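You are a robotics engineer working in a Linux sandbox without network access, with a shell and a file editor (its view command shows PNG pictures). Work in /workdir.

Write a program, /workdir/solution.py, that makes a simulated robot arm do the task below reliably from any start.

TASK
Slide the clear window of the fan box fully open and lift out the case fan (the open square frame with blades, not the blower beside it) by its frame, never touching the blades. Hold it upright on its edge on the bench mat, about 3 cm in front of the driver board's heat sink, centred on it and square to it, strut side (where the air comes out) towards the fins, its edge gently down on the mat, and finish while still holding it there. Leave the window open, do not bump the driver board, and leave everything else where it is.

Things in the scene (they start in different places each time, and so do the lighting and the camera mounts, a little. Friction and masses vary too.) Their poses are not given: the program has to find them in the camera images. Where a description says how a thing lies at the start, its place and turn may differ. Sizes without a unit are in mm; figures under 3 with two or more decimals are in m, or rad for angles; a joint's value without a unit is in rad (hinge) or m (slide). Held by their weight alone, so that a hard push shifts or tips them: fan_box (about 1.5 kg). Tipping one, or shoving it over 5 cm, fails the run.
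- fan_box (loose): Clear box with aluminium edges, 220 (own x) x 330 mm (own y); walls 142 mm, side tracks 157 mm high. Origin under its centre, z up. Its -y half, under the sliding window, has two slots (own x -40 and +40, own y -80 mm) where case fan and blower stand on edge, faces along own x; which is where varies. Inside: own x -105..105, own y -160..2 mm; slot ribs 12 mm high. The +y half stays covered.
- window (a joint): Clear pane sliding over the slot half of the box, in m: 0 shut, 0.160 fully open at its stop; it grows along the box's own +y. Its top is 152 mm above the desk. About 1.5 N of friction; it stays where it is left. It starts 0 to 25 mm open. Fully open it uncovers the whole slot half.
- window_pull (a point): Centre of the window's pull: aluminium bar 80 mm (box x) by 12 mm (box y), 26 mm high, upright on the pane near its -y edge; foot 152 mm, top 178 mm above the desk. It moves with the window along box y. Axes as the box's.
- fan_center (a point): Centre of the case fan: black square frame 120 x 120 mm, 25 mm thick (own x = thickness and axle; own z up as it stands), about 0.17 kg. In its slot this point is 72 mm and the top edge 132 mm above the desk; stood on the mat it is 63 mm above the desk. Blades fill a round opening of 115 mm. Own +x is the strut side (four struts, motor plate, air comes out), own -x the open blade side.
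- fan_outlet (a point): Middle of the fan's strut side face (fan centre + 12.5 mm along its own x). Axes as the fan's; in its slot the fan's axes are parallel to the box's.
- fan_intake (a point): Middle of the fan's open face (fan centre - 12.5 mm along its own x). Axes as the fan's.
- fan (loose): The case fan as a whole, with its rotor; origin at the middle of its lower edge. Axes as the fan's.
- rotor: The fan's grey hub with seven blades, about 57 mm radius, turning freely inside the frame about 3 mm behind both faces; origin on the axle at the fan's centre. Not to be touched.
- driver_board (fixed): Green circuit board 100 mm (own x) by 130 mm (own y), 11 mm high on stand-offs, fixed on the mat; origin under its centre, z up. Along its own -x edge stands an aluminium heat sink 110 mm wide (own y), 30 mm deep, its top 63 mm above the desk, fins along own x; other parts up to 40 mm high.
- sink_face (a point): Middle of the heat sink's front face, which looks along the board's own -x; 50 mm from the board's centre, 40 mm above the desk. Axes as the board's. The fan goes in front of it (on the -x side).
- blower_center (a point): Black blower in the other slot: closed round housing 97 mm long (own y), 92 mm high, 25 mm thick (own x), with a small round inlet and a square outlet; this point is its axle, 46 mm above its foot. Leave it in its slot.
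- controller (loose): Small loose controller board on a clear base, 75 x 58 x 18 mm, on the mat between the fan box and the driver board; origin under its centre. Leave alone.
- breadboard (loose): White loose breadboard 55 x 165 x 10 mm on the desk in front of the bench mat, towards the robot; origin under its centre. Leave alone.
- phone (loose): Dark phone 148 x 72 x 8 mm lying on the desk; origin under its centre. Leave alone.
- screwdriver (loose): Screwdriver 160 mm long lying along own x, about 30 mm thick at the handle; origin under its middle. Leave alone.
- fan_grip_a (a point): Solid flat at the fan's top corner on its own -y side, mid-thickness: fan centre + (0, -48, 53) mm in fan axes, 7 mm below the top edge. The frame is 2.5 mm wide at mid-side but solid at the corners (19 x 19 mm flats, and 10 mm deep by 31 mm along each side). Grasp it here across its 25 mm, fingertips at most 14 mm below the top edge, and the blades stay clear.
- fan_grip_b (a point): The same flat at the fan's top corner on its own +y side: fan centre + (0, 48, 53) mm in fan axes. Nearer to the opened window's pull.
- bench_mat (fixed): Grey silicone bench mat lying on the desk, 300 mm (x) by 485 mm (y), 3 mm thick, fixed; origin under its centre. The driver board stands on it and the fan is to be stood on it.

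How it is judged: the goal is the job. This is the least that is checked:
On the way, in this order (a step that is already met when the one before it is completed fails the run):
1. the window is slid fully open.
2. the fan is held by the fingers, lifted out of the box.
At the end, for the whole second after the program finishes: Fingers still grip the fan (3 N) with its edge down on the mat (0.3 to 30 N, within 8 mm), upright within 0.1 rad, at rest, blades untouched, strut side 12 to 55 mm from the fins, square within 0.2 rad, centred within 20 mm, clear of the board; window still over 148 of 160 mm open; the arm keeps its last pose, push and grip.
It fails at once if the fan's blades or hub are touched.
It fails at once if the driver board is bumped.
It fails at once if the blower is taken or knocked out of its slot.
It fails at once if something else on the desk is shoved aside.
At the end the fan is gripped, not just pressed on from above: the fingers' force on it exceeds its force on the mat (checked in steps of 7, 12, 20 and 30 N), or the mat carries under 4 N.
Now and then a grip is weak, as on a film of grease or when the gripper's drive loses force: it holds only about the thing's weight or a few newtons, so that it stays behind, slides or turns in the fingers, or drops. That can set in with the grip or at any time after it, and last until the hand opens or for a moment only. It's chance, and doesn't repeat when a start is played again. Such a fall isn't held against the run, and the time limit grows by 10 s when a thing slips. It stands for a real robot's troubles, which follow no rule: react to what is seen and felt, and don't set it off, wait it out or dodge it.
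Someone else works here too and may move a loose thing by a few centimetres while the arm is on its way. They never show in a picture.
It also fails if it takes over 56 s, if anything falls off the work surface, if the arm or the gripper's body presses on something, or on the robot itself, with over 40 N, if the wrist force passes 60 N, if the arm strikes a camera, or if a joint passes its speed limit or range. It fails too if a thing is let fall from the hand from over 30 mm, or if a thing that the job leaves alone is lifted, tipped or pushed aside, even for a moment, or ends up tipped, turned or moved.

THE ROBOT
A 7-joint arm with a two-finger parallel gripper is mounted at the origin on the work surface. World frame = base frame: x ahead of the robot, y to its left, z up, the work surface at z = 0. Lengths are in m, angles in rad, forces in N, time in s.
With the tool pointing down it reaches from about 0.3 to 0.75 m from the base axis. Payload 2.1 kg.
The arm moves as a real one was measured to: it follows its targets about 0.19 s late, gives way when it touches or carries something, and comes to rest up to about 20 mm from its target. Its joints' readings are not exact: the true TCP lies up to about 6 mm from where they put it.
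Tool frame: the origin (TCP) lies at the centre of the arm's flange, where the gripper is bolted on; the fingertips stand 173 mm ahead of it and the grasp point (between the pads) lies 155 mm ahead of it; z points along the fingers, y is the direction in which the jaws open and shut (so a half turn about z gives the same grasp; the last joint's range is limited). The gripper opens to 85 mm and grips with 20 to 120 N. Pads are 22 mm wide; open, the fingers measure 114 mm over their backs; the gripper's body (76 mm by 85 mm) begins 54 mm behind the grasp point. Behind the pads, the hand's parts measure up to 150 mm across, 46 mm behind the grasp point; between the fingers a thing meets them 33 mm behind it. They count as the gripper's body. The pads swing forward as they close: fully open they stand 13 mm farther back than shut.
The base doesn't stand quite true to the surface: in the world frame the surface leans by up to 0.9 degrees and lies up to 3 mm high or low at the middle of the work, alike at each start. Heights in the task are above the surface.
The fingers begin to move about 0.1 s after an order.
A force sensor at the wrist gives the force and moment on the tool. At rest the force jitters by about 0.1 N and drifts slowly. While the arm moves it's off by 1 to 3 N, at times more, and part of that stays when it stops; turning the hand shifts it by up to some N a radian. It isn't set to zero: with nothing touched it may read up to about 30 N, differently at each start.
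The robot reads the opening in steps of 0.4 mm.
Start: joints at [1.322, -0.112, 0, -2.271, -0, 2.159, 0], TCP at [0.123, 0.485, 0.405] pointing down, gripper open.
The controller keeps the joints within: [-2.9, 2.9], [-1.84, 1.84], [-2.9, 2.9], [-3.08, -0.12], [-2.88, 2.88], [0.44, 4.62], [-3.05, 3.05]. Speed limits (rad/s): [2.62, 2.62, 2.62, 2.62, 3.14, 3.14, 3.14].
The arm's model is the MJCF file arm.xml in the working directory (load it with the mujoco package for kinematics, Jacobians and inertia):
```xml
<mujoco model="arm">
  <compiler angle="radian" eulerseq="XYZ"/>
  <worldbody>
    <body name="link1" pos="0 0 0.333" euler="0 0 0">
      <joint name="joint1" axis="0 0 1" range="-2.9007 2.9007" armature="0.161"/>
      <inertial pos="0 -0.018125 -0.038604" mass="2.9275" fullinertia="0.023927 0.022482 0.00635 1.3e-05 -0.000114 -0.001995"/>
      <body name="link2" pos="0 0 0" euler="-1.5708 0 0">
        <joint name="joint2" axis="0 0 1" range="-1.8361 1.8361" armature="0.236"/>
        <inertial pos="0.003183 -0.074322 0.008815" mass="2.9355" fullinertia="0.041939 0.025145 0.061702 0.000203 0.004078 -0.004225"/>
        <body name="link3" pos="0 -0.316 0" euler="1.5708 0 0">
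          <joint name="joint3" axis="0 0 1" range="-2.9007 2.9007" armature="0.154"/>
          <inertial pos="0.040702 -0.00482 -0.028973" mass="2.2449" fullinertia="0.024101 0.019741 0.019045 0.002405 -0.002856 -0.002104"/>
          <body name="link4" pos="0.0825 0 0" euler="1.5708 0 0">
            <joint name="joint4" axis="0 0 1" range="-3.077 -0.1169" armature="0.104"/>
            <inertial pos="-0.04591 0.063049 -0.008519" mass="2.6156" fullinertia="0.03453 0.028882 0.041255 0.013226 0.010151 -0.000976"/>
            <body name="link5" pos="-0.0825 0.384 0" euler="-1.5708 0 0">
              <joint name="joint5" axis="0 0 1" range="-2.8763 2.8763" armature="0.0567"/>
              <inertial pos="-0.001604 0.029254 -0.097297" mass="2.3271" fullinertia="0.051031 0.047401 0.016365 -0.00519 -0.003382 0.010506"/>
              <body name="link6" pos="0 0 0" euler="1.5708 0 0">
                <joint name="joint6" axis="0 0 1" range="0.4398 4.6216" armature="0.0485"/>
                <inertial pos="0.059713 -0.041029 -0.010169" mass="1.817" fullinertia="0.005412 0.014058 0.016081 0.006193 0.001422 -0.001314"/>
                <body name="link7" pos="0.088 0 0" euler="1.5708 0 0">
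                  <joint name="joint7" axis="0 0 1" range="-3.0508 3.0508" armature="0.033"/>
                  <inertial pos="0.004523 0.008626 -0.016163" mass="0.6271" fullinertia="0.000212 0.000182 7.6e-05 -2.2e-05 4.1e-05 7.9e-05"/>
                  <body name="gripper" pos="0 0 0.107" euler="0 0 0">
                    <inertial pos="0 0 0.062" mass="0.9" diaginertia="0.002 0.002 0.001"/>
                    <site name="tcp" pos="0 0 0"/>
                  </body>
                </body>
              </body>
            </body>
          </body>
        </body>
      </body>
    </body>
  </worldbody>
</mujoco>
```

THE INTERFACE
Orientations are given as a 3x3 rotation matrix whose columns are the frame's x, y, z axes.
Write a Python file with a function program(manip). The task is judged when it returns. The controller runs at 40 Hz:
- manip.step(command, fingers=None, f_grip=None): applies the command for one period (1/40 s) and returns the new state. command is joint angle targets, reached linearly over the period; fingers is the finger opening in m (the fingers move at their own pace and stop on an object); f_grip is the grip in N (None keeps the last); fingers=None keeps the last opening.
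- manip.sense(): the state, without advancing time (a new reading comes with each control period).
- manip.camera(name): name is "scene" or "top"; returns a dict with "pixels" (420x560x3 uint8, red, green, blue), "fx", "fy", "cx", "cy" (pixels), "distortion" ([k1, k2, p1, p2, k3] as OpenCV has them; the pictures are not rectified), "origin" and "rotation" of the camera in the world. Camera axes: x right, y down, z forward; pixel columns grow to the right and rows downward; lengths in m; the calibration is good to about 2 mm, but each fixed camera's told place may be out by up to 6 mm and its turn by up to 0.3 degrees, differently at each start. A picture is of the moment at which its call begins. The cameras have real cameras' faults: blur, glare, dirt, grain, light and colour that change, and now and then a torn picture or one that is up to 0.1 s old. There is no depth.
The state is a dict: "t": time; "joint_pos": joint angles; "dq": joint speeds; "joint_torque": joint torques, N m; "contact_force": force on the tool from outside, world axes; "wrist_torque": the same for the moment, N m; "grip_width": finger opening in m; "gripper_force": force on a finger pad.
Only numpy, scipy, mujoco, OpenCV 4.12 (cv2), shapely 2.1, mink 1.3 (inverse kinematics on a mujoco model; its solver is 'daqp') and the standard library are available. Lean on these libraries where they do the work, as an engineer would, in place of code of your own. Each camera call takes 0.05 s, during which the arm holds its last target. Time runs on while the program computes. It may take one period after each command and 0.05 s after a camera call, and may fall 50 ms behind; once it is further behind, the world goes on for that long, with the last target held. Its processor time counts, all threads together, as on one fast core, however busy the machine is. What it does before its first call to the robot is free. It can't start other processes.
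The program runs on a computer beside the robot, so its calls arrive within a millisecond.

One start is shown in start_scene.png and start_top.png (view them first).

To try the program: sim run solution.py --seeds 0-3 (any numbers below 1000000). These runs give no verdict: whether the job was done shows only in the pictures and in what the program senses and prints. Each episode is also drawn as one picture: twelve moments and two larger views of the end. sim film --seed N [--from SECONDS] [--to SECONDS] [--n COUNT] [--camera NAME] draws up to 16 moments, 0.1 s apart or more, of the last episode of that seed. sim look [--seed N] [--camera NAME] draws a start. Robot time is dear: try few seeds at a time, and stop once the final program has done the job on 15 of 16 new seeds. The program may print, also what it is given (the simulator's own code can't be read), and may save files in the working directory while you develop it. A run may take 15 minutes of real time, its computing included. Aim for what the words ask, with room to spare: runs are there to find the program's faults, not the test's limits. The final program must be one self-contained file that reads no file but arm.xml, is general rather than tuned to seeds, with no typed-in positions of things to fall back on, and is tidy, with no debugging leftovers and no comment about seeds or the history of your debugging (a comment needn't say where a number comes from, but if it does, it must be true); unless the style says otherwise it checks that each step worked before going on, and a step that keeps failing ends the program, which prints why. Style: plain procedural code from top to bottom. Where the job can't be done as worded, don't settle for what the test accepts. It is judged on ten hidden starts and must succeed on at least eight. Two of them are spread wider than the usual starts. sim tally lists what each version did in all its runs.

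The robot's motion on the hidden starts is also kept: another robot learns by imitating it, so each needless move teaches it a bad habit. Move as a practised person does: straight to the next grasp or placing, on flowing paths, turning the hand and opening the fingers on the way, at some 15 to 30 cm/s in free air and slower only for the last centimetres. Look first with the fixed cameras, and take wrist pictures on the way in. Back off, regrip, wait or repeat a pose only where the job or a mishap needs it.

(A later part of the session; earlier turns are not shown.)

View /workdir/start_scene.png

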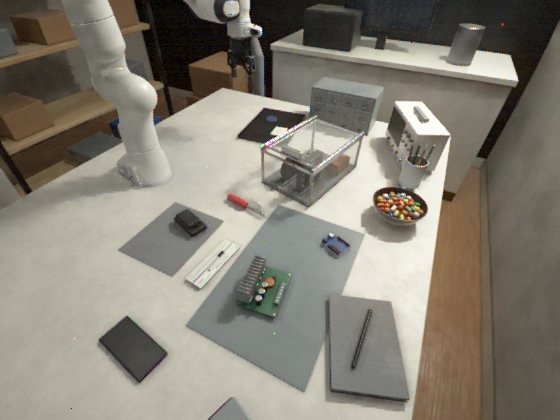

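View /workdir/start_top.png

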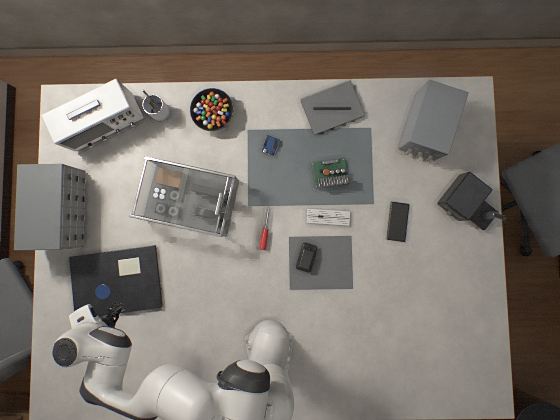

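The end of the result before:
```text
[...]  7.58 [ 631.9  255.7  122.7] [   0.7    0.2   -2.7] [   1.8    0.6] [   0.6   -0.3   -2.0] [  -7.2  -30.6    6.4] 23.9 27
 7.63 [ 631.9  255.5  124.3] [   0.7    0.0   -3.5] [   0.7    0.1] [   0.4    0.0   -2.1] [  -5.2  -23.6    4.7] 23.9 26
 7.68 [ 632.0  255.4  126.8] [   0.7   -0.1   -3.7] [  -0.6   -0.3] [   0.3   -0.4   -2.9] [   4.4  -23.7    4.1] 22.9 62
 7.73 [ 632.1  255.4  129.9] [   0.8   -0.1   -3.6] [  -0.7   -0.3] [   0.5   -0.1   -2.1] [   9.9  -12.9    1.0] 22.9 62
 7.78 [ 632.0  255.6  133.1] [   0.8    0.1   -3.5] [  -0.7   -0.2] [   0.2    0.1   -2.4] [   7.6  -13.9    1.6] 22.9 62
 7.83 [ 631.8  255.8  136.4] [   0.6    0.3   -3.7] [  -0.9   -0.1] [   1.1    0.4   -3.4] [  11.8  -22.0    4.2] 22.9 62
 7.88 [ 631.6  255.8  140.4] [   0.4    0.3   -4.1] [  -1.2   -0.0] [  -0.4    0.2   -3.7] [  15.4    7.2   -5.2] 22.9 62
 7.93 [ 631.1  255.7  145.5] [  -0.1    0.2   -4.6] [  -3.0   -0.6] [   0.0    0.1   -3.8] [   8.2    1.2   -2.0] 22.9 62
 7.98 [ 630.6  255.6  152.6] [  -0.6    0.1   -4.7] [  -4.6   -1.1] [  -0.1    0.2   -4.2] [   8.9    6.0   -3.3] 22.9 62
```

```bash
cd /workdir; cat > gf.py <<'E'
import sys,pickle,numpy as np
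for s in sys.argv[1:]:
    L=pickle.load(open(f'data/r{s}.pkl','rb'))['steps'];f=[l['f'] for l in L]
    if 0.0 not in f: continue
    i=f.index(0.0)+13;o=[];last=(0,0)
    for l in L[i:]:
        c=(l['grip_width']*1000,l['gripper_force'])
        if abs(c[0]-last[0])>.3 or abs(c[1]-last[1])>4:o.append('%.2f:%.1f/%.0f'%(l['t'],*c));last=c
    print(s,*o[:22])
E
python gf.py 0 2 $(seq 4 13)
```

```text
0 6.65:23.2/59
2 6.58:23.2/59
4 7.30:23.2/60
5 7.03:23.2/60
6 6.97:23.2/60
7 7.04:23.2/62
8 7.37:23.2/61
9 7.18:22.9/60 7.41:23.2/58 7.43:23.9/33 7.51:23.9/28 7.66:22.9/63
10 7.11:23.2/59
11 6.74:23.2/59
12 7.12:22.9/61
13 7.07:23.2/60
```

```bash
cd /workdir; cat > solution.py <<'E'
"""Slide the fan box's window open, lift out the case fan and hold it in front of the heat sink."""
from functools import partial
from types import SimpleNamespace

import cv2
import mujoco
import numpy as np

cv2.setNumThreads(1)

# Dimensions (m), each in its thing's own frame. A thing's pose on the desk is (x, y, yaw).
SLOT_X, SLOT_Y, SLOT_FLOOR = 0.040, -0.080, 0.012
PULL_FACE_SHUT, WINDOW_TRAVEL, PANE_TOP, TRACK_TOP = -0.156, 0.160, 0.152, 0.157
CARTON = np.array([0.060, 0.092, 0.050])
FAN_SIZE, FAN_THICKNESS = 0.120, 0.025
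MAT_TOP, SINK_FACE_X, SINK_TOP, SINK_GAP = 0.003, -0.050, 0.063, 0.030

# The hand. Its pose is (x, y, z, yaw) of the fingertips, pointing down, jaws along the yaw.
TIP_LENGTH, PAD_HALF_WIDTH, SENSOR_LEVER = 0.173, 0.011, 0.280
HOVER_HEIGHT, PUSH_HEIGHT, PUSH_OPENING = 0.215, 0.166, 0.025
GRIP_Y, GRIP_DEPTH, GRIP_OPENING = 0.050, 0.012, 0.056
LIGHT_GRIP, NORMAL_GRIP, HARD_GRIP = 20.0, 60.0, 110.0
SAG = 0.048  # how much lower the fan hangs when it has swung right down about its gripped corner
UP = np.array([0.0, 0.0, 1.0, 0.0])

# The arm's servo as springs and dampers in the joints and at the flange, with joint friction.
PERIOD, SERVO_DELAY = 0.025, 0.075
JOINT_SPRING = np.diag([27.0, 21, 34, 17, 24, 17, 7])
JOINT_DAMPER = np.diag([3.2, 4.8, 4, 4, 2.4, 1.6, 0.8])
FLANGE_SPRING = np.diag([325.0, 325, 325, 9, 9, 9])
FLANGE_DAMPER = np.diag([35.0, 35, 35, 1.4, 1.4, 1.4])
JOINT_FRICTION = np.array([0.55, 0.7, 0.4, 0.7, 0.4, 0.5, 0.25])
GAIN_P, GAIN_I, GAIN_D = 0.7, 2.5, 0.09
SMOOTHING = np.hanning(24)[1:-1] / np.hanning(24).sum()

CAMERAS = ("top", "scene")


# ---------------------------------------------------------------- geometry

def to_world(pose, points):
    c, s = np.cos(pose[2]), np.sin(pose[2])
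    return np.asarray(points, float) @ [[c, s, 0], [-s, c, 0], [0, 0, 1]] + [pose[0], pose[1], 0]


def to_own(pose, points):
    return to_world((0, 0, -pose[2]), np.asarray(points) - [pose[0], pose[1], 0])


def shifted(pose, x, y):
    """The pose moved along its own axes."""
    return np.r_[to_world(pose, (x, y, 0))[:2], pose[2]]


def hand_at(pose, x, y, z):
    """The hand's pose at a point of a thing, with the jaws along the thing's x axis."""
    return np.r_[to_world(pose, (x, y, z)), pose[2]]


def grid(xs, ys, z):
    x, y = np.meshgrid(xs, ys, indexing="ij")
    return np.dstack([x, y, np.full_like(x, z)])


def nudges(size):
    """No offset and the eight around it."""
    return grid([-size, 0, size], [-size, 0, size], 0).reshape(-1, 3)


# ---------------------------------------------------------------- what the things look like

def rectangle(x0, x1, y0, y1, z):
    corners = [(x0, y0, z), (x1, y0, z), (x1, y1, z), (x0, y1, z)]
    return [(corners[i - 1], corners[i]) for i in range(4)]


def outline(segments, spacing):
    """Points along straight edges, and the edge's direction at each."""
    points, tangents = [], []
    for a, b in np.array(segments, float):
        length = np.linalg.norm(b - a)
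        count = int(length / spacing)
        points.append(a + (b - a) * (np.arange(count)[:, None] + 0.5) / count)
        tangents.append(np.tile((b - a) / length, (count, 1)))
    return np.vstack(points), np.vstack(tangents)


def board_pattern():
    """A grid of points over the driver board and the mat around it, and the colour at each."""
    points = grid(np.arange(-0.0615, 0.063, 0.003), np.arange(-0.0765, 0.078, 0.003), 0.013)
    x, y = points[..., 0], points[..., 1]
    colours = np.full(points.shape, 120, np.float32)
    plate = (abs(x) < 0.05) & (abs(y) < 0.065), 0.013, (65, 105, 75)
    sink = (abs(x + 0.035) < 0.015) & (abs(y) < 0.055), SINK_TOP, (115, 115, 115)
    terminals = (abs(x - 0.042) < 0.005) & (abs(y + 0.004) < 0.03), 0.023, (130, 130, 130)
    coil = np.hypot(x - 0.0045, y - 0.016) < 0.012, 0.023, (170, 105, 70)
    capacitors = [(np.hypot(x, y + offset) < 0.008, 0.037, (175, 175, 175)) for offset in (0.0045, 0.0245, 0.0445)]
    for inside, height, colour in (plate, sink, terminals, coil, *capacitors):
        points[inside, 2], colours[inside] = height, colour
    return points, colours


BOX_OUTLINE = outline(
    [((x, -0.165, 0.156), (x, 0.165, 0.156)) for x in (-0.111, -0.101, 0.101, 0.111)]  # tracks
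    + [((-0.1, y, 0.141), (0.1, y, 0.141)) for y in (-0.161, 0.161)]  # rims
    + [((x, y, 0), (x, y, 0.14)) for x in (-0.107, 0.107) for y in (-0.162, 0.162)]  # posts
    + rectangle(-0.11, 0.11, -0.165, 0.165, 0.003)  # floor
    + rectangle(0.03, 0.09, 0.047, 0.137, 0.05), 0.013)  # carton
FAN_IN_SLOT_OUTLINE = outline(
    rectangle(-0.0125, 0.0125, -0.06, 0.06, 0.132)
    + [((x, y, 0.08), (x, y, 0.132)) for x, y in ((-0.0125, -0.06), (0.0125, -0.06), (0.0125, 0.06))], 0.003)
FAN_CORNERS = np.array([(x * FAN_THICKNESS, y * FAN_SIZE, z * FAN_SIZE)
                        for x in (-0.5, 0.5) for y in (-0.5, 0.5) for z in (0, 1)])
BOARD_POINTS, BOARD_COLOURS = board_pattern()
GREEN, RED, GREY, ORANGE = np.float32([[-0.5, 1, -0.5], [1, -0.5, -0.5], [0.13, 0.13, 0.13], [1, 0, -1]])


# ---------------------------------------------------------------- finding them in pictures

def project(view, points):
    ray = (points - view["origin"]) @ view["rotation"]
    xy = ray[..., :2] / ray[..., 2:]
    r2 = (xy ** 2).sum(-1, keepdims=True)
    k1, k2 = view["distortion"][:2]
    return xy * (1 + k1 * r2 + k2 * r2 ** 2) * [view["fx"], view["fy"]] + [view["cx"], view["cy"]]


def sample(image, pixels):
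    return cv2.remap(image, pixels.astype(np.float32, copy=False), None, cv2.INTER_LINEAR)


def sample_near(view, layer, points, pose, offsets, aside=0):
    """A layer of the picture under a thing's points, for each small offset from the pose."""
    pixels = project(view, to_world(pose, points))
    slopes = [(project(view, to_world(pose + d, points)) - pixels).ravel() * 1e3 for d in 1e-3 * np.eye(3)]
    moved = np.float32(offsets) @ np.float32(slopes) + np.float32((pixels + aside).ravel())
    return sample(view[layer], moved.reshape(len(offsets), -1, 2))


def edge_field(grey):
    """Edge direction as (cos, sin) of twice its angle; the size saturates with contrast."""
    smooth = cv2.GaussianBlur(grey, (0, 0), 0.6)
    gx = cv2.Sobel(smooth, cv2.CV_32F, 1, 0, ksize=1, scale=0.5)
    gy = cv2.Sobel(smooth, cv2.CV_32F, 0, 1, ksize=1, scale=0.5)
    size = gx * gx + gy * gy + 25
    return cv2.GaussianBlur(cv2.merge([(gy * gy - gx * gx) / size, -2 * gx * gy / size]), (0, 0), 0.9)


def look(robot, name, steady=False):
    """A picture with its camera's data; a steady one is the median of three."""
    view = dict(robot.manip.camera(name))
    if steady:
        a, b = (robot.manip.camera(name)["pixels"] for _ in range(2))
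        view["pixels"] = np.clip(view["pixels"], np.minimum(a, b), np.maximum(a, b))
    view["origin"] = view["origin"] + robot.camera_shift[name]
    view["rgb"] = view["pixels"].astype(np.float32)
    view["grey"] = cv2.cvtColor(view["rgb"], cv2.COLOR_RGB2GRAY)
    view["edges"] = edge_field(view["grey"])
    return view


def edge_scores(view, pose, offsets, edges=BOX_OUTLINE):
    """How well an outline lies on the picture's edges."""
    points, tangents = edges
    along = project(view, to_world(pose, points + 1e-3 * tangents)) - project(view, to_world(pose, points))
    length, angle = np.hypot(*along.T), 2 * np.arctan2(along[:, 1], along[:, 0])
    weights = np.c_[np.cos(angle), np.sin(angle)] * (length / length.sum())[:, None]
    found = sample_near(view, "edges", points, pose, offsets)
    return found.reshape(len(offsets), -1) @ np.float32(weights.ravel())


def board_scores(view, pose, offsets):
    """Correlation of the board's colours with the picture's."""
    found = sample_near(view, "rgb", BOARD_POINTS.reshape(-1, 3), pose, offsets)
    scores = []
    for tint in (GREEN, RED, GREY):
        seen, expected = found @ tint, (BOARD_COLOURS @ tint).ravel()
        expected = (expected - expected.mean()) / expected.std()
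        scores.append(seen @ expected / (len(expected) * (seen.std(1) + 1e-3)))
    return np.mean(scores, 0)


def fan_scores(view, pose, offsets, floor):
    """How clearly the silhouette of a fan standing at the floor's height is darker inside than out."""
    corners = FAN_CORNERS + (0, 0, floor)
    hull = cv2.convexHull(np.float32(project(view, to_world(pose, corners))), returnPoints=False).ravel()
    points, normals = [], []
    for a, b in zip(corners[hull], corners[np.roll(hull, -1)]):
        du, dv = np.diff(project(view, to_world(pose, [a, b])), axis=0)[0]
        count = 1 + int(np.hypot(du, dv))
        points.append(a + (b - a) * (np.arange(count)[:, None] + 0.5) / count)
        normals.append(np.tile(np.array([dv, -du]) / np.hypot(du, dv), (count, 1)))
    points, normals = np.vstack(points), np.vstack(normals)
    inside, outside = (sample_near(view, "grey", points, pose, offsets, side * normals) for side in (-1, 1))
    return np.tanh((outside - inside) / 15).mean(1)


def fit_pose(views, scorer, pose, reach, turn):
    """Coarse-to-fine search within reach (m) and turn (rad) of the pose. Returns pose and score."""
    step = np.array([0.005, 0.005, 0.04])
    counts = np.round(np.array([reach, reach, turn]) / step)
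    for _ in range(4):
        axes = [np.arange(-n, n + 1) * s for n, s in zip(counts, step)]
        offsets = np.stack(np.meshgrid(*axes), -1).reshape(-1, 3)
        scores = np.mean([scorer(view, pose, offsets) for view in views], 0)
        pose = pose + offsets[scores.argmax()]
        step, counts = step / 2, np.minimum(counts, 1)
    return pose, scores.max()


def tinted_patches(top, tint, height, width):
    """Places in the arm's reach that stand out in a tint over some cells' width, strongest first."""
    cells = grid(np.arange(0.25, 0.84, 0.004), np.arange(-0.65, 0.65, 0.004), height)
    tinted = sample(top["rgb"], project(top, cells)) @ tint
    tinted = cv2.morphologyEx(tinted, cv2.MORPH_OPEN, np.ones((width, width)))
    tinted = np.maximum(tinted, np.median(tinted))
    blobs = cv2.GaussianBlur(tinted, (0, 0), 8) - cv2.GaussianBlur(tinted, (0, 0), 18)
    for _ in range(6):
        i, j = np.unravel_index(blobs.argmax(), blobs.shape)
        cv2.circle(blobs, (int(j), int(i)), 20, 0, -1)
        yield cells[i, j, :2]


def find_box(top):
    """Try the box at every turn about the orange carton in its covered half."""
    for place in tinted_patches(top, ORANGE, CARTON[2], 7):
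        guesses = [shifted((*place, yaw), *-CARTON[:2]) for yaw in np.arange(-np.pi, np.pi, 0.05)]
        guess = max(guesses, key=lambda pose: edge_scores(top, pose, nudges(0.005)).max())
        box, score = fit_pose([top], edge_scores, guess, 0.025, 0.08)
        if score > 0.28:
            return box
    return None


def find_board(top):
    """Try the board's pattern at every turn near a green patch."""
    span = np.arange(-0.135, 0.136, 0.003)
    around, tints = grid(span, span, 0.02), np.c_[GREEN, RED, GREY]
    for place in tinted_patches(top, GREEN, 0.013, 3):
        guesses = []
        for yaw in np.arange(-np.pi, np.pi, 0.12):
            patch = sample(top["rgb"], project(top, to_world((*place, yaw), around))) @ tints
            _, match, _, (j, i) = cv2.minMaxLoc(cv2.matchTemplate(patch, BOARD_COLOURS @ tints, cv2.TM_CCOEFF_NORMED))
            guesses.append((shifted((*place, yaw), *(around[i, j] - BOARD_POINTS[0, 0])[:2]), match))
        board, score = fit_pose([top], board_scores, max(guesses, key=lambda guess: guess[1])[0], 0.005, 0.08)
        if score > 0.45:
            return board
    return None


def fan_slot(top, scene, box):
    """The x of the fan's slot: the fan has a flat, evenly shaded top and straight edges, the blower not."""
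    strip = grid(np.linspace(-0.006, 0.006, 5), np.arange(-0.03, 0.052, 0.002), SLOT_FLOOR + FAN_SIZE)
    likeness = {}
    for x in (-SLOT_X, SLOT_X):
        slot = shifted(box, x, SLOT_Y)
        shading = sample(top["grey"], project(top, to_world(slot, strip))).mean(0).std()
        likeness[x] = 4 * edge_scores(scene, slot, nudges(0.002), FAN_IN_SLOT_OUTLINE).max() - np.log(shading + 0.5)
    return max(likeness, key=likeness.get)


def find_standing_fan(top, scene, guesses, floor):
    """The best fit of an upright fan near the guesses, and the lower of the two cameras' scores."""
    scorer = partial(fan_scores, floor=floor)
    fits = sorted((fit_pose([top], scorer, guess, 0.03, 0.16) for guess in guesses), key=lambda fit: -fit[1])
    checked = [(fan, min(score, fit_pose([scene], scorer, fan, 0.005, 0)[1])) for fan, score in fits[:8]]
    return max(checked, key=lambda fit: fit[1])


# ---------------------------------------------------------------- moving and feeling

def fingertips(robot, q):
    """The fingertips' place, the hand's rotation, and the Jacobians at fingertips and flange."""
    model, data = robot.model, robot.data
    data.qpos[:] = q
    mujoco.mj_forward(model, data)
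    rotation = data.site_xmat[0].reshape(3, 3).copy()
    tip = data.site_xpos[0] + TIP_LENGTH * rotation[:, 2]
    at_tip, at_flange = np.zeros((2, 6, 7))
    mujoco.mj_jac(model, data, at_tip[:3], at_tip[3:], tip, model.site_bodyid[0])
    mujoco.mj_jacSite(model, data, at_flange[:3], at_flange[3:], 0)
    return tip, rotation, at_tip, at_flange


def joints_for(robot, pose, q):
    """Joint angles near q for a pose of the hand, with the elbow kept upright."""
    c, s = np.cos(pose[3]), np.sin(pose[3])
    wanted = np.array([[-s, c, 0], [c, s, 0], [0, 0, -1]])
    for _ in range(3):
        tip, rotation, jacobian, _ = fingertips(robot, q)
        posture = -0.05 * q * (np.arange(7) == 2)
        error = np.r_[pose[:3] - tip, cv2.Rodrigues(wanted @ rotation.T)[0].ravel()] - jacobian @ posture
        q = q + posture + jacobian.T @ np.linalg.solve(jacobian @ jacobian.T + 1e-4 * np.eye(6), error)
    return np.clip(q, *(robot.model.jnt_range + [0.05, -0.05]).T)


def read_state(robot, state):
    tip, rotation, jacobian, _ = fingertips(robot, state["joint_pos"])
    robot.state = state
    robot.hand = np.r_[tip, np.arctan2(rotation[1, 1], rotation[0, 1])]
    robot.velocity = jacobian[:3] @ state["dq"]
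    robot.up_forces.append(state["contact_force"][2])
    robot.moments.append(state["wrist_torque"])


def halt(robot):
    """Drop what is left of the path and stay where the hand is."""
    robot.goal = robot.hand.copy()
    robot.trail = np.tile(robot.hand, (len(SMOOTHING), 1))
    robot.q, robot.dq = joints_for(robot, robot.hand, robot.q), np.zeros(7)


def start_robot(manip):
    model = mujoco.MjModel.from_xml_path("arm.xml")
    robot = SimpleNamespace(manip=manip, model=model, data=mujoco.MjData(model), up_forces=[], moments=[],
                            opening=None, grip=NORMAL_GRIP, speed=0.0, trim=np.zeros(7), desk_height=0.0,
                            camera_shift={name: np.zeros(3) for name in CAMERAS})
    read_state(robot, manip.sense())
    robot.q = robot.state["joint_pos"]
    halt(robot)
    return robot


def distance_left(robot):
    return np.linalg.norm((robot.goal - robot.trail[-1]) * [1, 1, 1, 0.15])


def tick(robot):
    """One control period. A lead point runs straight to the goal and the hand follows its smoothed
    trail; the servo's lag and friction are fed forward, and the remaining error is fed back."""
    now = robot.manip.sense()
    periods = 1 + min(2, round((now["t"] - robot.state["t"]) / PERIOD))
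    for _ in range(periods):
        share = min(1.0, robot.speed * PERIOD / max(distance_left(robot), 1e-9))
        robot.trail = np.vstack([robot.trail[1:], robot.trail[-1] + share * (robot.goal - robot.trail[-1])])
    q = joints_for(robot, SMOOTHING @ robot.trail, robot.q)
    dq = (q - robot.q) / (periods * PERIOD)
    ddq = (dq - robot.dq) / (periods * PERIOD)
    robot.q, robot.dq = q, dq

    jacobian, torque = fingertips(robot, q)[3], np.zeros(7)
    mujoco.mj_mulM(robot.model, robot.data, torque, ddq)
    torque += (JOINT_DAMPER + jacobian.T @ FLANGE_DAMPER @ jacobian) @ dq + JOINT_FRICTION * np.tanh(dq / 0.015)
    lead = np.linalg.solve(JOINT_SPRING + jacobian.T @ FLANGE_SPRING @ jacobian, torque)

    error = q - SERVO_DELAY * (dq - ddq * (SERVO_DELAY - PERIOD) / 2) - now["joint_pos"]
    speed_error = dq - ddq * (SERVO_DELAY - PERIOD / 2) - now["dq"]
    robot.trim = np.clip(robot.trim + GAIN_I * PERIOD * error, -0.06, 0.06)
    command = q + lead + robot.trim + np.clip(GAIN_P * error + GAIN_D * speed_error, -0.06, 0.06)
    read_state(robot, robot.manip.step(command, robot.opening, robot.grip))


def move(robot, goal, speed, stop=None, leave=1e-6):
    """Head for the goal until the lead point is within `leave` of it, so that the next move blends
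    in. Returns True at once if `stop(robot)` holds on the way."""
    robot.goal, robot.speed = np.array(goal), speed
    while distance_left(robot) > leave:
        tick(robot)
        if stop and stop(robot):
            return True
    return False


def run_on(robot, seconds, stop=None):
    """Keep going for a time. Returns True at once if `stop(robot)` holds."""
    for _ in range(round(seconds / PERIOD)):
        tick(robot)
        if stop and stop(robot):
            return True
    return False


def jaw_moments(robot, periods, zero=0):
    """The latest wrist moments about the jaws' axis, oldest first."""
    return (np.array(robot.moments[-periods:]) - zero) @ (np.cos(robot.hand[3]), np.sin(robot.hand[3]), 0)


def touched_down(robot):
    """Something bears the hand up: the force has jumped, or it has risen and the hand has stalled."""
    rise = np.mean(robot.up_forces[-2:]) - np.mean(robot.up_forces[-24:-12])
    return rise > 7.0 or (rise > 2.5 and robot.velocity[2] > -0.008)


def struck(robot):
    """The hand has come down on something that should not be there."""
    return np.mean(robot.up_forces[-2:]) - np.mean(robot.up_forces[-24:-12]) > 7.0


def fan_lost(robot):
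    """Whether the fan has left the fingers. If their force is only fading, squeeze harder."""
    if robot.state["gripper_force"] < 0.75 * NORMAL_GRIP:
        robot.grip = HARD_GRIP
    return robot.state["grip_width"] < 0.7 * FAN_THICKNESS


# ---------------------------------------------------------------- the steps of the job

def survey(robot):
    """Find the box, the fan's slot and the board. Where the cameras disagree, take the middle."""
    for _ in range(3):
        top, scene = (look(robot, name, steady=True) for name in CAMERAS)
        box, board = find_box(top), find_board(top)
        if box is not None and board is not None:
            break
    else:
        raise RuntimeError("cannot find the " + ("fan box" if box is None else "driver board"))
    box_gap = fit_pose([scene], edge_scores, box, 0.025, 0)[0] - box
    board_gap = fit_pose([scene], board_scores, board, 0.02, 0)[0] - board
    shift = (box_gap + board_gap) / 4
    robot.camera_shift = {"top": shift, "scene": shift - box_gap}
    scene["origin"] -= box_gap
    return box + shift, fan_slot(top, scene, box), board + board_gap / 2


def track_box(robot, box):
    """Look again without stopping; if the box has been moved, follow it until it is at rest."""
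    for _ in range(8):
        views = []
        for name in CAMERAS:
            run_on(robot, 2 * PERIOD)
            views.append(look(robot, name))
        seen, score = fit_pose(views, edge_scores, box, 0.05, 0.12)
        if score > 0.2:
            if np.linalg.norm((seen - box) * [1, 1, 0.1]) < 0.005:
                return (seen + box) / 2
            box = seen
    raise RuntimeError("lost sight of the fan box")


def reach_behind_pull(robot, box):
    """Bring the fingertips down a little short of the pull. Returns the box's latest pose."""
    y = PULL_FACE_SHUT - PAD_HALF_WIDTH - 0.016
    robot.opening = PUSH_OPENING
    for _ in range(3):
        move(robot, hand_at(box, 0, y, HOVER_HEIGHT), 0.28, leave=0.04)
        robot.speed = 0.16
        box = track_box(robot, box)
        move(robot, hand_at(box, 0, y, HOVER_HEIGHT), 0.16)
        if not (move(robot, hand_at(box, 0, y, PUSH_HEIGHT), 0.10, struck)
                or move(robot, hand_at(box, 0, y + 0.016, PUSH_HEIGHT), 0.07, struck)):
            return box
        halt(robot)
        move(robot, robot.hand + 0.04 * UP, 0.10)
    raise RuntimeError("cannot get the fingers behind the window's pull")


def push_window(robot, box):
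    """Push the pull with the sides of the fingers. Returns whether the stop was felt."""
    shut = PULL_FACE_SHUT - PAD_HALF_WIDTH
    near_stop, past_stop = shut + WINDOW_TRAVEL - 0.016, shut + WINDOW_TRAVEL + 0.045
    free = np.mean(robot.moments[-16:], 0)

    def blocked(robot):
        return -jaw_moments(robot, 5, free).max() / SENSOR_LEVER > 4.5

    def at_stop(robot):
        push = -jaw_moments(robot, 14) / SENSOR_LEVER
        return blocked(robot) or push[-3:].min() > np.median(push[:-4]) + 1.0

    def on_pane(robot):
        return robot.hand[2] < PANE_TOP + 0.009 and touched_down(robot)

    # The fingertips sink onto the pane while they push, which tells its true height.
    move(robot, hand_at(box, 0, shut + 0.025, PUSH_HEIGHT - 0.002), 0.07)
    move(robot, hand_at(box, 0, near_stop - 0.02, PANE_TOP - 0.014), 0.12, lambda r: on_pane(r) or blocked(r))
    if not on_pane(robot):
        move(robot, hand_at(box, 0, near_stop, PANE_TOP - 0.014), 0.10, lambda r: on_pane(r) or blocked(r))
    if on_pane(robot):
        robot.desk_height = robot.hand[2] - PANE_TOP
    z = robot.desk_height + PANE_TOP + 0.005
    robot.trail[:, 2] = np.linspace(robot.hand[2], z, len(SMOOTHING))
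    robot.q = joints_for(robot, SMOOTHING @ robot.trail, robot.q)
    felt = (move(robot, hand_at(box, 0, near_stop, z), 0.12, blocked)
            or move(robot, hand_at(box, 0, near_stop + 0.006, z), 0.03, blocked)
            or move(robot, hand_at(box, 0, past_stop, z), 0.03, at_stop))
    halt(robot)
    return felt


def open_window(robot, box):
    """Slide the window to its stop. Returns the box's pose, corrected by where the stop was felt."""
    for _ in range(3):
        box = reach_behind_pull(robot, box)
        felt = push_window(robot, box)
        at_stop = robot.hand.copy()
        robot.goal, robot.speed = hand_at(at_stop[[0, 1, 3]], 0, -0.012, at_stop[2]), 0.05
        box = track_box(robot, box)
        miss = to_own(box, at_stop[:3])[1] + PAD_HALF_WIDTH - (PULL_FACE_SHUT + WINDOW_TRAVEL)
        if felt and abs(miss) < 0.016:
            correction = shifted(box, 0, miss) - box
            robot.camera_shift = {name: shift + correction for name, shift in robot.camera_shift.items()}
            return box + correction
        move(robot, robot.goal + (HOVER_HEIGHT - robot.goal[2]) * UP, 0.15)
    raise RuntimeError("the window does not slide to its stop")


def grip_pose(robot, fan, floor):
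    """The hand's pose on the solid top corner of a fan whose lower edge is at the floor's height."""
    return hand_at(fan, 0, GRIP_Y, robot.desk_height + floor + FAN_SIZE - GRIP_DEPTH)


def close_on_fan(robot):
    """Close the fingers; returns whether they hold something as thick as the fan."""
    robot.opening, robot.grip = 0.0, NORMAL_GRIP
    run_on(robot, 0.15)
    robot.empty_moment = np.mean(robot.moments[-10:], 0)
    run_on(robot, 0.6, lambda r: r.state["gripper_force"] > 0.8 * NORMAL_GRIP)
    run_on(robot, 2 * PERIOD)
    return abs(robot.state["grip_width"] - FAN_THICKNESS) < 0.005


def grasp_fan(robot, fan, floor):
    """Come down over the fan's corner and grip it across its thickness."""
    grip = grip_pose(robot, fan, floor)
    robot.opening = GRIP_OPENING
    move(robot, grip + 0.036 * UP, 0.12)
    if move(robot, grip, 0.08, struck) or run_on(robot, 0.35, struck):
        halt(robot)
        return False
    return close_on_fan(robot)


def lift_fan(robot, fan, floor):
    """Lift the fan above the box's tracks. If the grip gives way while the fan is still low, set it
    back and grip afresh. Returns whether the fan is in the fingers."""
    grip = grip_pose(robot, fan, floor)

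    def giving_way(robot):
        sagging = jaw_moments(robot, 5, robot.empty_moment).mean() < 0.01
        weak = robot.state["gripper_force"] < 0.6 * robot.grip
        return fan_lost(robot) or (0.015 < robot.hand[2] - grip[2] < 0.05 and (sagging or weak))

    for trouble in (giving_way, giving_way, fan_lost):
        if not (move(robot, grip + 0.025 * UP, 0.07, trouble)
                or move(robot, grip_pose(robot, fan, TRACK_TOP + 0.025), 0.20, trouble)):
            return True
        halt(robot)
        if fan_lost(robot):
            break
        print("The grip is giving way; setting the fan back to grip it afresh.")
        if move(robot, grip, 0.05, struck) or run_on(robot, 0.6, struck):
            halt(robot)
        robot.opening = GRIP_OPENING
        run_on(robot, 0.4)
        if abs(robot.hand[2] - grip[2]) > 0.006 or not close_on_fan(robot):
            break
    return False


def carry_fan(robot, spot):
    """Carry the fan level until it is past the box, then down to a height that clears the heat sink."""
    start, end = robot.goal.copy(), grip_pose(robot, spot, SINK_TOP + SAG + 0.015)
    if robot.grip == HARD_GRIP or jaw_moments(robot, 6, robot.empty_moment).mean() < 0.02:
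        start += SAG * UP
    past_box = start + min(0.8, 0.16 / np.linalg.norm((end - start)[:2])) * (end - start) * (1 - UP)
    return not any(move(robot, goal, 0.25, fan_lost) for goal in (start, past_box, end))


def lower_to_mat(robot, stages):
    """Go through (goal, speed) stages until the fan bears on the mat; returns whether it does."""
    for goal, speed in stages:
        while move(robot, goal, speed, lambda r: fan_lost(r) or touched_down(r)):
            free = np.mean(robot.up_forces[-24:-12])
            halt(robot)
            if run_on(robot, 0.25, fan_lost):
                return False
            if np.mean(robot.up_forces[-5:]) - free > 1.8:
                return True
    return False


def stand_fan_up(robot, spot):
    """The fan has turned in the fingers and met the mat with its far corner: put that corner where
    it belongs, roll the fan about it onto its edge, and grip afresh."""
    rest = grip_pose(robot, spot, MAT_TOP)
    out, down = FAN_SIZE / 2 + GRIP_Y, FAN_SIZE - GRIP_DEPTH / 2
    radius, height = np.hypot(out, down), down + robot.hand[2] - rest[2]
    lean = np.arccos(min(height / radius, 0.995))
    arc = [hand_at(spot, 0, GRIP_Y - out + radius * np.sin(angle), rest[2] - down + radius * np.cos(angle))
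           for angle in np.linspace(lean, np.arctan2(out, down), 6)]
    if np.linalg.norm((arc[0] - robot.hand)[:2]) > 0.015:
        move(robot, robot.hand + 0.015 * UP, 0.08)
        move(robot, np.r_[arc[0][:2], robot.goal[2:]], 0.12)
        if not lower_to_mat(robot, [(arc[0] - SAG * UP, 0.025)]):
            return False
    robot.grip = LIGHT_GRIP
    if any(move(robot, goal, 0.06, struck) for goal in arc[1:]) or run_on(robot, 0.5, struck):
        halt(robot)
    robot.opening = GRIP_OPENING
    run_on(robot, 0.3)
    move(robot, np.r_[robot.hand[:2], rest[2:]], 0.05)
    run_on(robot, 0.4)
    return close_on_fan(robot)


def set_fan_down(robot, spot):
    """Lower the fan until its edge rests gently on the mat. A touch that comes early means that
    the fan has slipped in the fingers."""
    rest = grip_pose(robot, spot, MAT_TOP)
    stages = [(rest + (SAG + 0.005) * UP, 0.18), (rest + 0.008 * UP, 0.07), (rest - 0.025 * UP, 0.018)]
    for _ in range(3):
        if not lower_to_mat(robot, stages):
            return False
        if robot.hand[2] - rest[2] < 0.0055:
            return True
        print("The fan has slipped in the fingers; standing it up to grip it afresh.")
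        if not stand_fan_up(robot, spot):
            return False
        move(robot, robot.hand + 0.008 * UP, 0.04)
        move(robot, rest + 0.008 * UP, 0.07)
        stages = stages[-1:]
    raise RuntimeError("the fan will not stand upright on the mat")


def find_fan_again(robot, box):
    """After a miss or a drop, get out of the cameras' way and look for the fan standing in the box
    or near where it was lost. Returns the poses of box and fan, and the height the fan stands at."""
    halt(robot)
    if robot.opening == 0 and not fan_lost(robot) and robot.hand[2] > PANE_TOP:
        raise RuntimeError("the fan is still in the fingers but finds no support")
    lost_at = shifted(robot.hand[[0, 1, 3]], 0, -GRIP_Y)
    robot.opening = GRIP_OPENING
    run_on(robot, 0.2)
    move(robot, robot.hand + max(0.0, HOVER_HEIGHT - robot.hand[2]) * UP, 0.15)
    move(robot, hand_at(box, 0, 0.10, HOVER_HEIGHT + 0.02), 0.28)
    run_on(robot, 0.3)
    box = track_box(robot, box)
    top, scene = (look(robot, name, steady=True) for name in CAMERAS)

    floor = SLOT_FLOOR
    fan, score = find_standing_fan(top, scene, [shifted(box, fan_slot(top, scene, box), SLOT_Y)], floor)
    print("DBG in box", to_own(box, [*fan[:2], 0]), fan[2] - box[2], score)
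    if score < 0.35:
        floor, span = MAT_TOP, np.arange(-0.12, 0.13, 0.06)
        guesses = [lost_at + (x, y, turn) for x in span for y in span for turn in (-0.7, -0.35, 0, 0.35, 0.7)]
        outside = [guess for guess in guesses if any(abs(to_own(box, guess)[:2]) > (0.11, 0.165))]
        fan, score = find_standing_fan(top, scene, outside, floor)
        print("DBG outside", fan, score)
        if score < 0.6:
            raise RuntimeError("the fan is not standing anywhere; lying down, it cannot be gripped clear of its blades")
    move(robot, hand_at(fan, 0, GRIP_Y, HOVER_HEIGHT), 0.25)
    return box, fan, floor


def program(manip):
    robot = start_robot(manip)
    try:
        box, slot_x, board = survey(robot)
        spot = shifted(board, SINK_FACE_X - SINK_GAP - FAN_THICKNESS / 2, 0)
        box = open_window(robot, box)
        fan, floor = shifted(box, slot_x, SLOT_Y), SLOT_FLOOR
        for attempt in range(3):
            if attempt:
                print("The fan is not in the fingers; looking for it.")
                box, fan, floor = find_fan_again(robot, box)
            if (grasp_fan(robot, fan, floor) and lift_fan(robot, fan, floor)
                    and carry_fan(robot, spot) and set_fan_down(robot, spot)):
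                print("Done: the window is open and the fan is held on the mat in front of the heat sink.")
                return
        raise RuntimeError("cannot keep hold of the fan")
    except RuntimeError as reason:
        halt(robot)
        run_on(robot, 0.2)
        print("Stopped:", reason)
E
cat >> wrap.txt <<'E'
np.set_printoptions(precision=4, suppress=True)
def _tr(n, extra):
    f = globals()[n]
    def g(robot, *a):
        r = f(robot, *a); print('%5.2f' % robot.state['t'], n, r, extra(robot, a, r)); return r
    globals()[n] = g
_tr('survey', lambda R, a, r: '')
_tr('track_box', lambda R, a, r: r - a[0])
_tr('open_window', lambda R, a, r: 'miss %.1f desk %.1f' % (1e3*to_own(a[0], r)[1], 1e3*R.desk_height))
_tr('lift_fan', lambda R, a, r: 'moment %.3f w %.1f' % (jaw_moments(R, 8, R.empty_moment).mean(), R.state['grip_width']*1e3))
_tr('lower_to_mat', lambda R, a, r: 'h %.1f F %.1f grip %d' % (1e3*(R.hand[2]-R.desk_height-MAT_TOP-FAN_SIZE+GRIP_DEPTH), np.mean(R.up_forces[-4:])-np.mean(R.up_forces[-30:-20]), R.grip))
E
sh go.sh 14-17 | grep -v drawn; python show.py 14 3 6.5 2; python gf.py 14 15 16 17
```

```text
seed 14: ran (14.45 s, 0.1 s of it while the program computed)
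  peaks (forces smoothed over 0.04 s; joint_speed as a share of its limit): {'wrist_N': 8.89, 'joint_speed': 0.26}
  printed:
     0.00 survey (array([0.5483, 0.2971, 0.2184]), -0.04, array([ 0.6859, -0.1884, -0.3166])) 
     2.50 track_box [0.5492 0.2978 0.2184] [0.0009 0.0006 0.    ]
     5.50 track_box [0.5483 0.2981 0.2284] [-0.0009  0.0003  0.01  ]
     5.50 open_window [0.5503 0.2897 0.2284] miss -7.7 desk -0.4
     8.18 lift_fan True moment 0.067 w 23.2
    11.85 lower_to_mat True h 0.5 F 2.8 grip 60
    Done: the window is open and the fan is held on the mat in front of the heat sink.
seed 15: ran (15.15 s, 0.15 s of it while the program computed)
  peaks (forces smoothed over 0.04 s; joint_speed as a share of its limit): {'wrist_N': 8.61, 'joint_speed': 0.25}
  printed:
     0.00 survey (array([0.6075, 0.3127, 0.0584]), 0.04, array([ 0.6998, -0.2761, -0.2066])) 
     2.60 track_box [0.6075 0.3127 0.0584] [0. 0. 0.]
     5.83 track_box [0.6081 0.314  0.0634] [0.0006 0.0012 0.005 ]
     5.83 open_window [0.6083 0.3112 0.0634] miss -1.5 desk -1.0
     8.50 lift_fan True moment 0.069 w 23.2
    12.55 lower_to_mat True h 1.6 F 3.1 grip 60
    Done: the window is open and the fan is held on the mat in front of the heat sink.
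seed 16: ran (14.72 s, 0.12 s of it while the program computed)
  peaks (forces smoothed over 0.04 s; joint_speed as a share of its limit): {'wrist_N': 8.73, 'joint_speed': 0.23}
  printed:
     0.00 survey (array([ 0.5351,  0.3413, -0.2666]), 0.04, array([ 0.6251, -0.202 , -0.0366])) 
     2.12 track_box [ 0.5355  0.341  -0.2641] [ 0.0003 -0.0003  0.0025]
     5.57 track_box [ 0.5355  0.3407 -0.2666] [ 0.     -0.0003 -0.0025]
     5.57 open_window [ 0.5368  0.3458 -0.2666] miss 4.8 desk 0.2
     8.24 lift_fan True moment 0.117 w 22.9
    12.12 lower_to_mat True h 2.1 F 4.0 grip 60
    Done: the window is open and the fan is held on the mat in front of the heat sink.
seed 17: ran (14.52 s, 0.23 s of it while the program computed)
  peaks (forces smoothed over 0.04 s; joint_speed as a share of its limit): {'wrist_N': 9.36, 'joint_speed': 0.25}
  printed:
     0.00 survey (array([0.5188, 0.254 , 0.0334]), 0.04, array([ 0.6177, -0.2015, -0.0966])) 
     2.55 track_box [0.5188 0.254  0.0384] [0.    0.    0.005]
     5.70 track_box [0.5188 0.2547 0.0384] [0.     0.0006 0.    ]
     5.70 open_window [0.5189 0.251  0.0384] miss -3.0 desk 0.0
     8.38 lift_fan True moment 0.063 w 23.2
    11.93 lower_to_mat True h 1.7 F 4.1 grip 60
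    Done: the window is open and the fan is held on the mat in front of the heat sink.
4 run
 3.02 [ 588.9  118.7  204.0] [   0.6   -0.9    0.5] [  -1.4    1.8] [   0.0   -0.1   -0.1] [  -2.8   -2.1    9.1] 25.0 0
 3.08 [ 589.9  119.0  199.5] [   1.2   -0.2    0.4] [  -0.1    2.3] [  -0.0   -0.2   -0.2] [  -0.4   -4.4    8.8] 25.0 0
 3.12 [ 590.0  119.0  194.2] [   1.1   -0.1   -0.0] [   0.2    2.5] [   0.9    0.2   -0.2] [   0.2   -3.1    8.9] 25.0 0
 3.17 [ 589.4  118.7  188.6] [   0.5   -0.4   -0.7] [  -1.0    2.6] [   0.6    0.4   -0.1] [  -1.7    1.4    8.8] 25.0 0
 3.23 [ 589.0  118.1  183.1] [   0.2   -1.0   -1.2] [  -2.0    2.7] [  -0.3   -0.0   -0.1] [  -2.3    2.7    9.0] 25.0 0
 3.27 [ 589.3  117.8  178.4] [   0.4   -1.6   -1.4] [  -1.5    2.9] [   0.4   -0.4   -0.5] [  -5.0    1.0    9.1] 25.0 0
 3.33 [ 589.7  117.9  174.3] [   0.9   -1.9   -1.2] [  -0.5    3.2] [   0.3   -0.5    0.5] [  -6.7   -2.2    8.6] 25.0 0
 3.38 [ 589.7  118.8  171.0] [   1.1   -2.0   -1.1] [  -0.4    3.3] [   0.6   -0.1   -0.6] [  -6.8   -2.3    9.0] 25.0 0
 3.42 [ 589.2  120.5  168.6] [   1.0   -1.8   -0.9] [  -1.0    3.1] [   0.4   -0.1   -0.3] [  -6.2    0.8    9.3] 25.0 0
 3.48 [ 588.5  122.8  167.1] [   0.8   -1.5   -0.6] [  -1.2    2.9] [   0.8   -0.5   -0.5] [  -5.2   -0.3    9.8] 25.0 0
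 3.52 [ 587.9  125.7  166.4] [   0.8   -1.1   -0.2] [  -0.3    2.5] [   0.5   -0.5   -0.5] [  -4.2   -0.3    9.6] 25.0 0
 3.58 [ 587.4  128.5  166.4] [   0.8   -1.2    0.3] [   0.4    1.0] [  -0.0   -2.4    0.4] [ -72.7    4.6   16.1] 25.0 1
 3.62 [ 586.9  130.9  166.4] [   1.0   -1.9    0.5] [   0.8   -0.7] [  -0.5   -1.8    0.7] [ -54.4   12.2   15.0] 25.0 1
 3.67 [ 586.3  133.4  166.4] [   1.1   -2.5    0.6] [   0.8   -0.8] [  -0.5   -1.7    0.9] [ -58.3   15.0   13.8] 25.0 1
 3.73 [ 585.7  136.2  166.4] [   1.2   -2.9    0.8] [   0.6   -0.2] [  -0.2   -2.7    0.6] [ -55.7   14.6   14.8] 25.0 1
 3.77 [ 585.0  139.1  166.4] [   1.2   -3.1    1.0] [   0.6    0.0] [   0.3   -2.4    0.9] [ -56.7    6.0   13.9] 25.0 1
 3.83 [ 584.2  142.3  166.4] [   1.2   -3.2    1.3] [   0.6   -0.0] [   1.2   -2.5    0.8] [ -54.6   -5.8   14.2] 25.0 1
 3.88 [ 583.3  145.9  166.3] [   1.0   -3.0    1.5] [   0.5   -0.0] [   1.3   -1.6    1.4] [ -50.9  -21.9   12.0] 25.0 1
 3.92 [ 582.4  149.8  166.3] [   0.9   -2.6    1.9] [   0.7    0.3] [   1.1   -1.5    2.2] [ -52.2  -19.2   11.7] 25.0 1
 3.98 [ 581.5  153.9  166.2] [   0.8   -2.2    2.3] [   1.1    0.6] [   0.6   -1.7    3.1] [ -55.0   -9.1   13.4] 25.0 1
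 4.03 [ 580.5  158.1  165.7] [   0.7   -2.0    2.5] [   1.2    0.7] [   1.0   -2.0    2.8] [ -56.3   -4.6   13.3] 25.0 1
 4.08 [ 579.5  162.6  164.7] [   0.7   -1.9    2.5] [   1.3    0.5] [   1.0   -2.2    1.8] [ -58.7   -2.5   12.6] 25.0 1
 4.12 [ 578.5  167.5  163.3] [   0.7   -1.8    2.1] [   1.5    0.3] [  -0.3   -2.8    2.4] [ -61.7   -2.3   13.9] 25.0 1
 4.17 [ 577.3  172.8  161.5] [   0.7   -1.6    1.7] [   1.4    0.1] [  -0.2   -2.9    1.8] [ -61.3   -5.0   14.0] 25.0 1
 4.22 [ 575.9  178.5  159.5] [   0.5   -1.4    1.1] [   1.3    0.0] [   0.3   -1.9    2.0] [ -60.1   -5.6   13.4] 25.0 1
 4.28 [ 574.4  184.4  157.6] [   0.3   -1.1    0.7] [   1.1    0.0] [  -0.3   -2.1    2.4] [ -59.4   -6.8   14.1] 25.0 1
 4.33 [ 573.0  190.4  155.8] [   0.1   -0.8    0.4] [   0.8    0.0] [   0.7   -2.2    1.6] [ -58.0   -4.7   14.2] 25.0 1
 4.38 [ 571.6  196.2  154.3] [  -0.0   -0.6    0.4] [   0.4    0.0] [   0.3   -1.2    1.3] [ -57.7   -3.1   14.0] 25.0 1
 4.42 [ 570.4  201.9  152.9] [   0.0   -0.6    0.6] [   0.1    0.1] [   0.6   -1.3    1.1] [ -58.4   -0.7   14.1] 25.0 1
 4.47 [ 569.2  207.5  151.6] [   0.1   -0.6    0.8] [   0.1    0.2] [  -1.4   -2.5   11.0] [ -66.7   63.7   16.5] 25.0 7
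 4.53 [ 568.1  213.3  151.7] [   0.2   -0.5    2.4] [   1.0    0.7] [  -1.9   -2.8    4.9] [ -75.4   64.8   15.9] 25.0 4
 4.58 [ 566.6  219.1  151.6] [  -0.0   -0.4   -1.5] [   1.9    1.2] [   0.4   -2.2    6.3] [ -63.4   21.3   14.6] 25.0 5
 4.62 [ 565.2  224.8  152.8] [  -0.2   -0.3   -2.0] [   2.1    1.4] [   0.5   -2.4   -1.5] [ -59.6  -31.6   12.3] 25.0 1
 4.67 [ 563.6  230.4  153.9] [  -0.5   -0.4   -1.3] [   0.2    0.6] [   1.1   -2.3   -2.6] [ -58.2  -34.8   12.9] 25.0 1
 4.72 [ 562.2  236.1  154.3] [  -0.6   -0.4   -1.4] [  -1.1    0.0] [   0.9   -2.1   -1.5] [ -61.1  -19.7   13.3] 25.0 1
 4.78 [ 561.0  241.8  154.1] [  -0.5   -0.4   -1.9] [  -1.6   -0.1] [  -0.8   -2.0    1.8] [ -66.2   21.3   15.9] 25.0 1
 4.83 [ 559.7  247.6  154.2] [  -0.6   -0.3   -2.0] [  -2.2   -0.3] [  -0.1   -2.0   -1.7] [ -63.1   -8.4   14.9] 25.0 1
 4.88 [ 558.4  253.5  154.2] [  -0.7   -0.2   -2.2] [  -2.4   -0.4] [  -0.1   -1.6   -1.3] [ -61.4  -10.9   14.3] 25.0 1
 4.92 [ 557.1  259.2  154.2] [  -0.7    0.0   -2.3] [  -2.6   -0.4] [  -0.0   -1.9   -0.9] [ -60.4   -0.9   13.8] 25.0 1
 4.97 [ 555.8  264.6  154.3] [  -0.8    0.4   -2.3] [  -2.8   -0.5] [  -0.2   -2.0   -1.8] [ -55.4   -8.4   14.2] 25.0 1
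 5.03 [ 554.8  269.5  154.3] [  -0.9    0.8   -2.3] [  -2.8   -0.4] [  -1.0   -1.7   -1.6] [ -53.0    1.3   14.4] 25.0 1
 5.08 [ 553.9  273.5  154.3] [  -1.0    1.0   -2.3] [  -2.7   -0.4] [   0.4   -1.7   -2.0] [ -47.8   -1.2   14.4] 25.0 1
 5.12 [ 553.2  276.7  154.3] [  -1.0    1.1   -2.3] [  -2.4   -0.2] [   0.2   -1.4   -1.1] [ -45.8    1.0   14.9] 25.0 1
 5.17 [ 552.6  279.0  154.4] [  -1.0    1.1   -2.3] [  -2.1   -0.1] [  -0.1   -1.5   -1.4] [ -47.4    3.9   14.2] 25.0 1
 5.22 [ 552.3  280.7  154.4] [  -1.0    0.9   -2.2] [  -1.7    0.1] [   0.0   -1.8   -1.6] [ -46.9    1.8   13.2] 25.0 1
 5.28 [ 552.0  282.0  154.4] [  -0.9    0.6   -2.2] [  -1.4    0.1] [  -0.2   -1.9   -2.1] [ -50.3    0.1   13.0] 25.0 1
 5.33 [ 551.8  282.7  154.4] [  -0.7   -0.1   -2.2] [  -1.0   -0.6] [  -0.4   -3.6   -1.2] [-100.7    5.2   18.3] 25.0 2
 5.38 [ 551.8  283.0  154.4] [  -0.4   -1.4   -2.2] [  -1.1   -1.5] [   0.3   -4.3   -2.2] [-116.8   -9.2   19.7] 25.0 2
 5.47 [ 551.7  283.5  154.4] [  -0.1    0.7   -0.0] [  -1.1   -2.6] [   1.1   -3.2   -1.9] [ -96.0  -40.8   16.5] 25.0 2
 5.58 [ 551.8  283.4  154.4] [  -0.1    1.1   -0.0] [  -1.0   -2.7] [   0.4   -1.0   -1.1] [ -23.7   -5.2   11.9] 25.0 0
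 5.62 [ 551.8  283.3  154.4] [  -0.2    1.7   -0.0] [  -1.0   -2.7] [   0.2   -0.7   -0.4] [ -15.9   -1.0   10.4] 25.0 0
 5.67 [ 551.8  283.2  154.4] [  -0.1    2.7   -0.0] [  -0.8   -2.7] [   0.4    0.4   -0.3] [   1.9   -4.0    9.1] 27.5 0
 5.72 [ 551.9  282.4  154.5] [   0.5    3.6    0.0] [   0.6   -2.4] [   0.5    0.5   -0.2] [   4.9   -3.1   10.2] 34.5 0
 5.78 [ 551.5  280.8  154.5] [   1.1    4.0   -0.0] [   2.7   -1.8] [   0.7    0.7    0.2] [   5.2   -5.5    9.4] 41.9 0
 5.83 [ 549.8  277.9  154.3] [   1.4    3.7   -0.3] [   3.5   -1.8] [   0.6   -0.1   -0.1] [   3.9   -8.0    8.4] 49.3 0
 5.88 [ 546.7  274.1  154.2] [   1.2    2.9   -0.5] [   2.6   -2.4] [   0.5    1.0   -0.5] [   0.1   -4.6   10.1] 55.6 0
 5.92 [ 542.8  270.2  154.3] [   0.9    2.1   -0.5] [   2.0   -2.9] [  -0.2    0.1   -0.6] [  -2.3   -3.4    9.6] 56.0 0
 5.97 [ 538.3  266.5  154.7] [   0.7    1.6   -0.2] [   2.7   -2.6] [   0.1   -0.1   -0.3] [  -3.4   -2.1    8.8] 56.0 0
 6.03 [ 533.5  263.2  155.2] [   0.4    1.5    0.2] [   3.8   -2.2] [   0.0   -0.4    0.8] [  -3.4   -0.5    9.1] 56.0 0
 6.08 [ 528.5  260.1  155.4] [  -0.3    1.4    0.6] [   3.6   -2.3] [   0.2   -0.3    0.6] [  -2.5    2.9    9.9] 56.0 0
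 6.12 [ 524.1  257.4  155.0] [  -1.1    1.2    1.0] [   2.7   -2.8] [  -0.7   -0.1    0.1] [  -3.5    6.0    9.3] 56.0 0
 6.17 [ 521.0  255.4  153.9] [  -1.3    1.1    1.2] [   2.5   -2.9] [  -0.1    0.1    0.3] [  -3.6    7.8    8.4] 56.0 0
 6.22 [ 519.3  254.0  151.7] [  -0.9    1.1    1.0] [   3.3   -2.6] [   0.2   -0.4    0.3] [  -2.9    5.7    9.4] 56.0 0
 6.28 [ 518.3  253.0  148.7] [  -0.7    0.9    0.8] [   3.7   -2.5] [  -0.3    0.3   -0.0] [  -2.9    2.2    7.9] 56.0 0
 6.33 [ 517.5  252.2  145.2] [  -0.9    0.6    0.5] [   2.7   -3.0] [  -1.1   -0.5   -0.0] [  -3.2    2.7    9.7] 56.0 0
 6.38 [ 517.2  252.0  141.1] [  -0.9    0.6    0.2] [   1.8   -3.5] [  -0.4   -0.2    0.0] [  -3.1    3.0    8.9] 56.0 0
 6.42 [ 517.5  252.2  136.9] [  -0.6    0.8   -0.1] [   2.0   -3.3] [  -0.0    0.2    0.2] [  -0.5    1.4    8.9] 56.0 0
 6.47 [ 518.0  252.4  132.7] [  -0.1    1.0   -0.4] [   2.6   -3.0] [   0.4    0.5   -0.0] [   2.1   -1.8   10.0] 56.0 0
14 7.03:23.2/60
15 7.35:23.2/60
16 7.09:22.9/60
17 7.22:23.2/60
```

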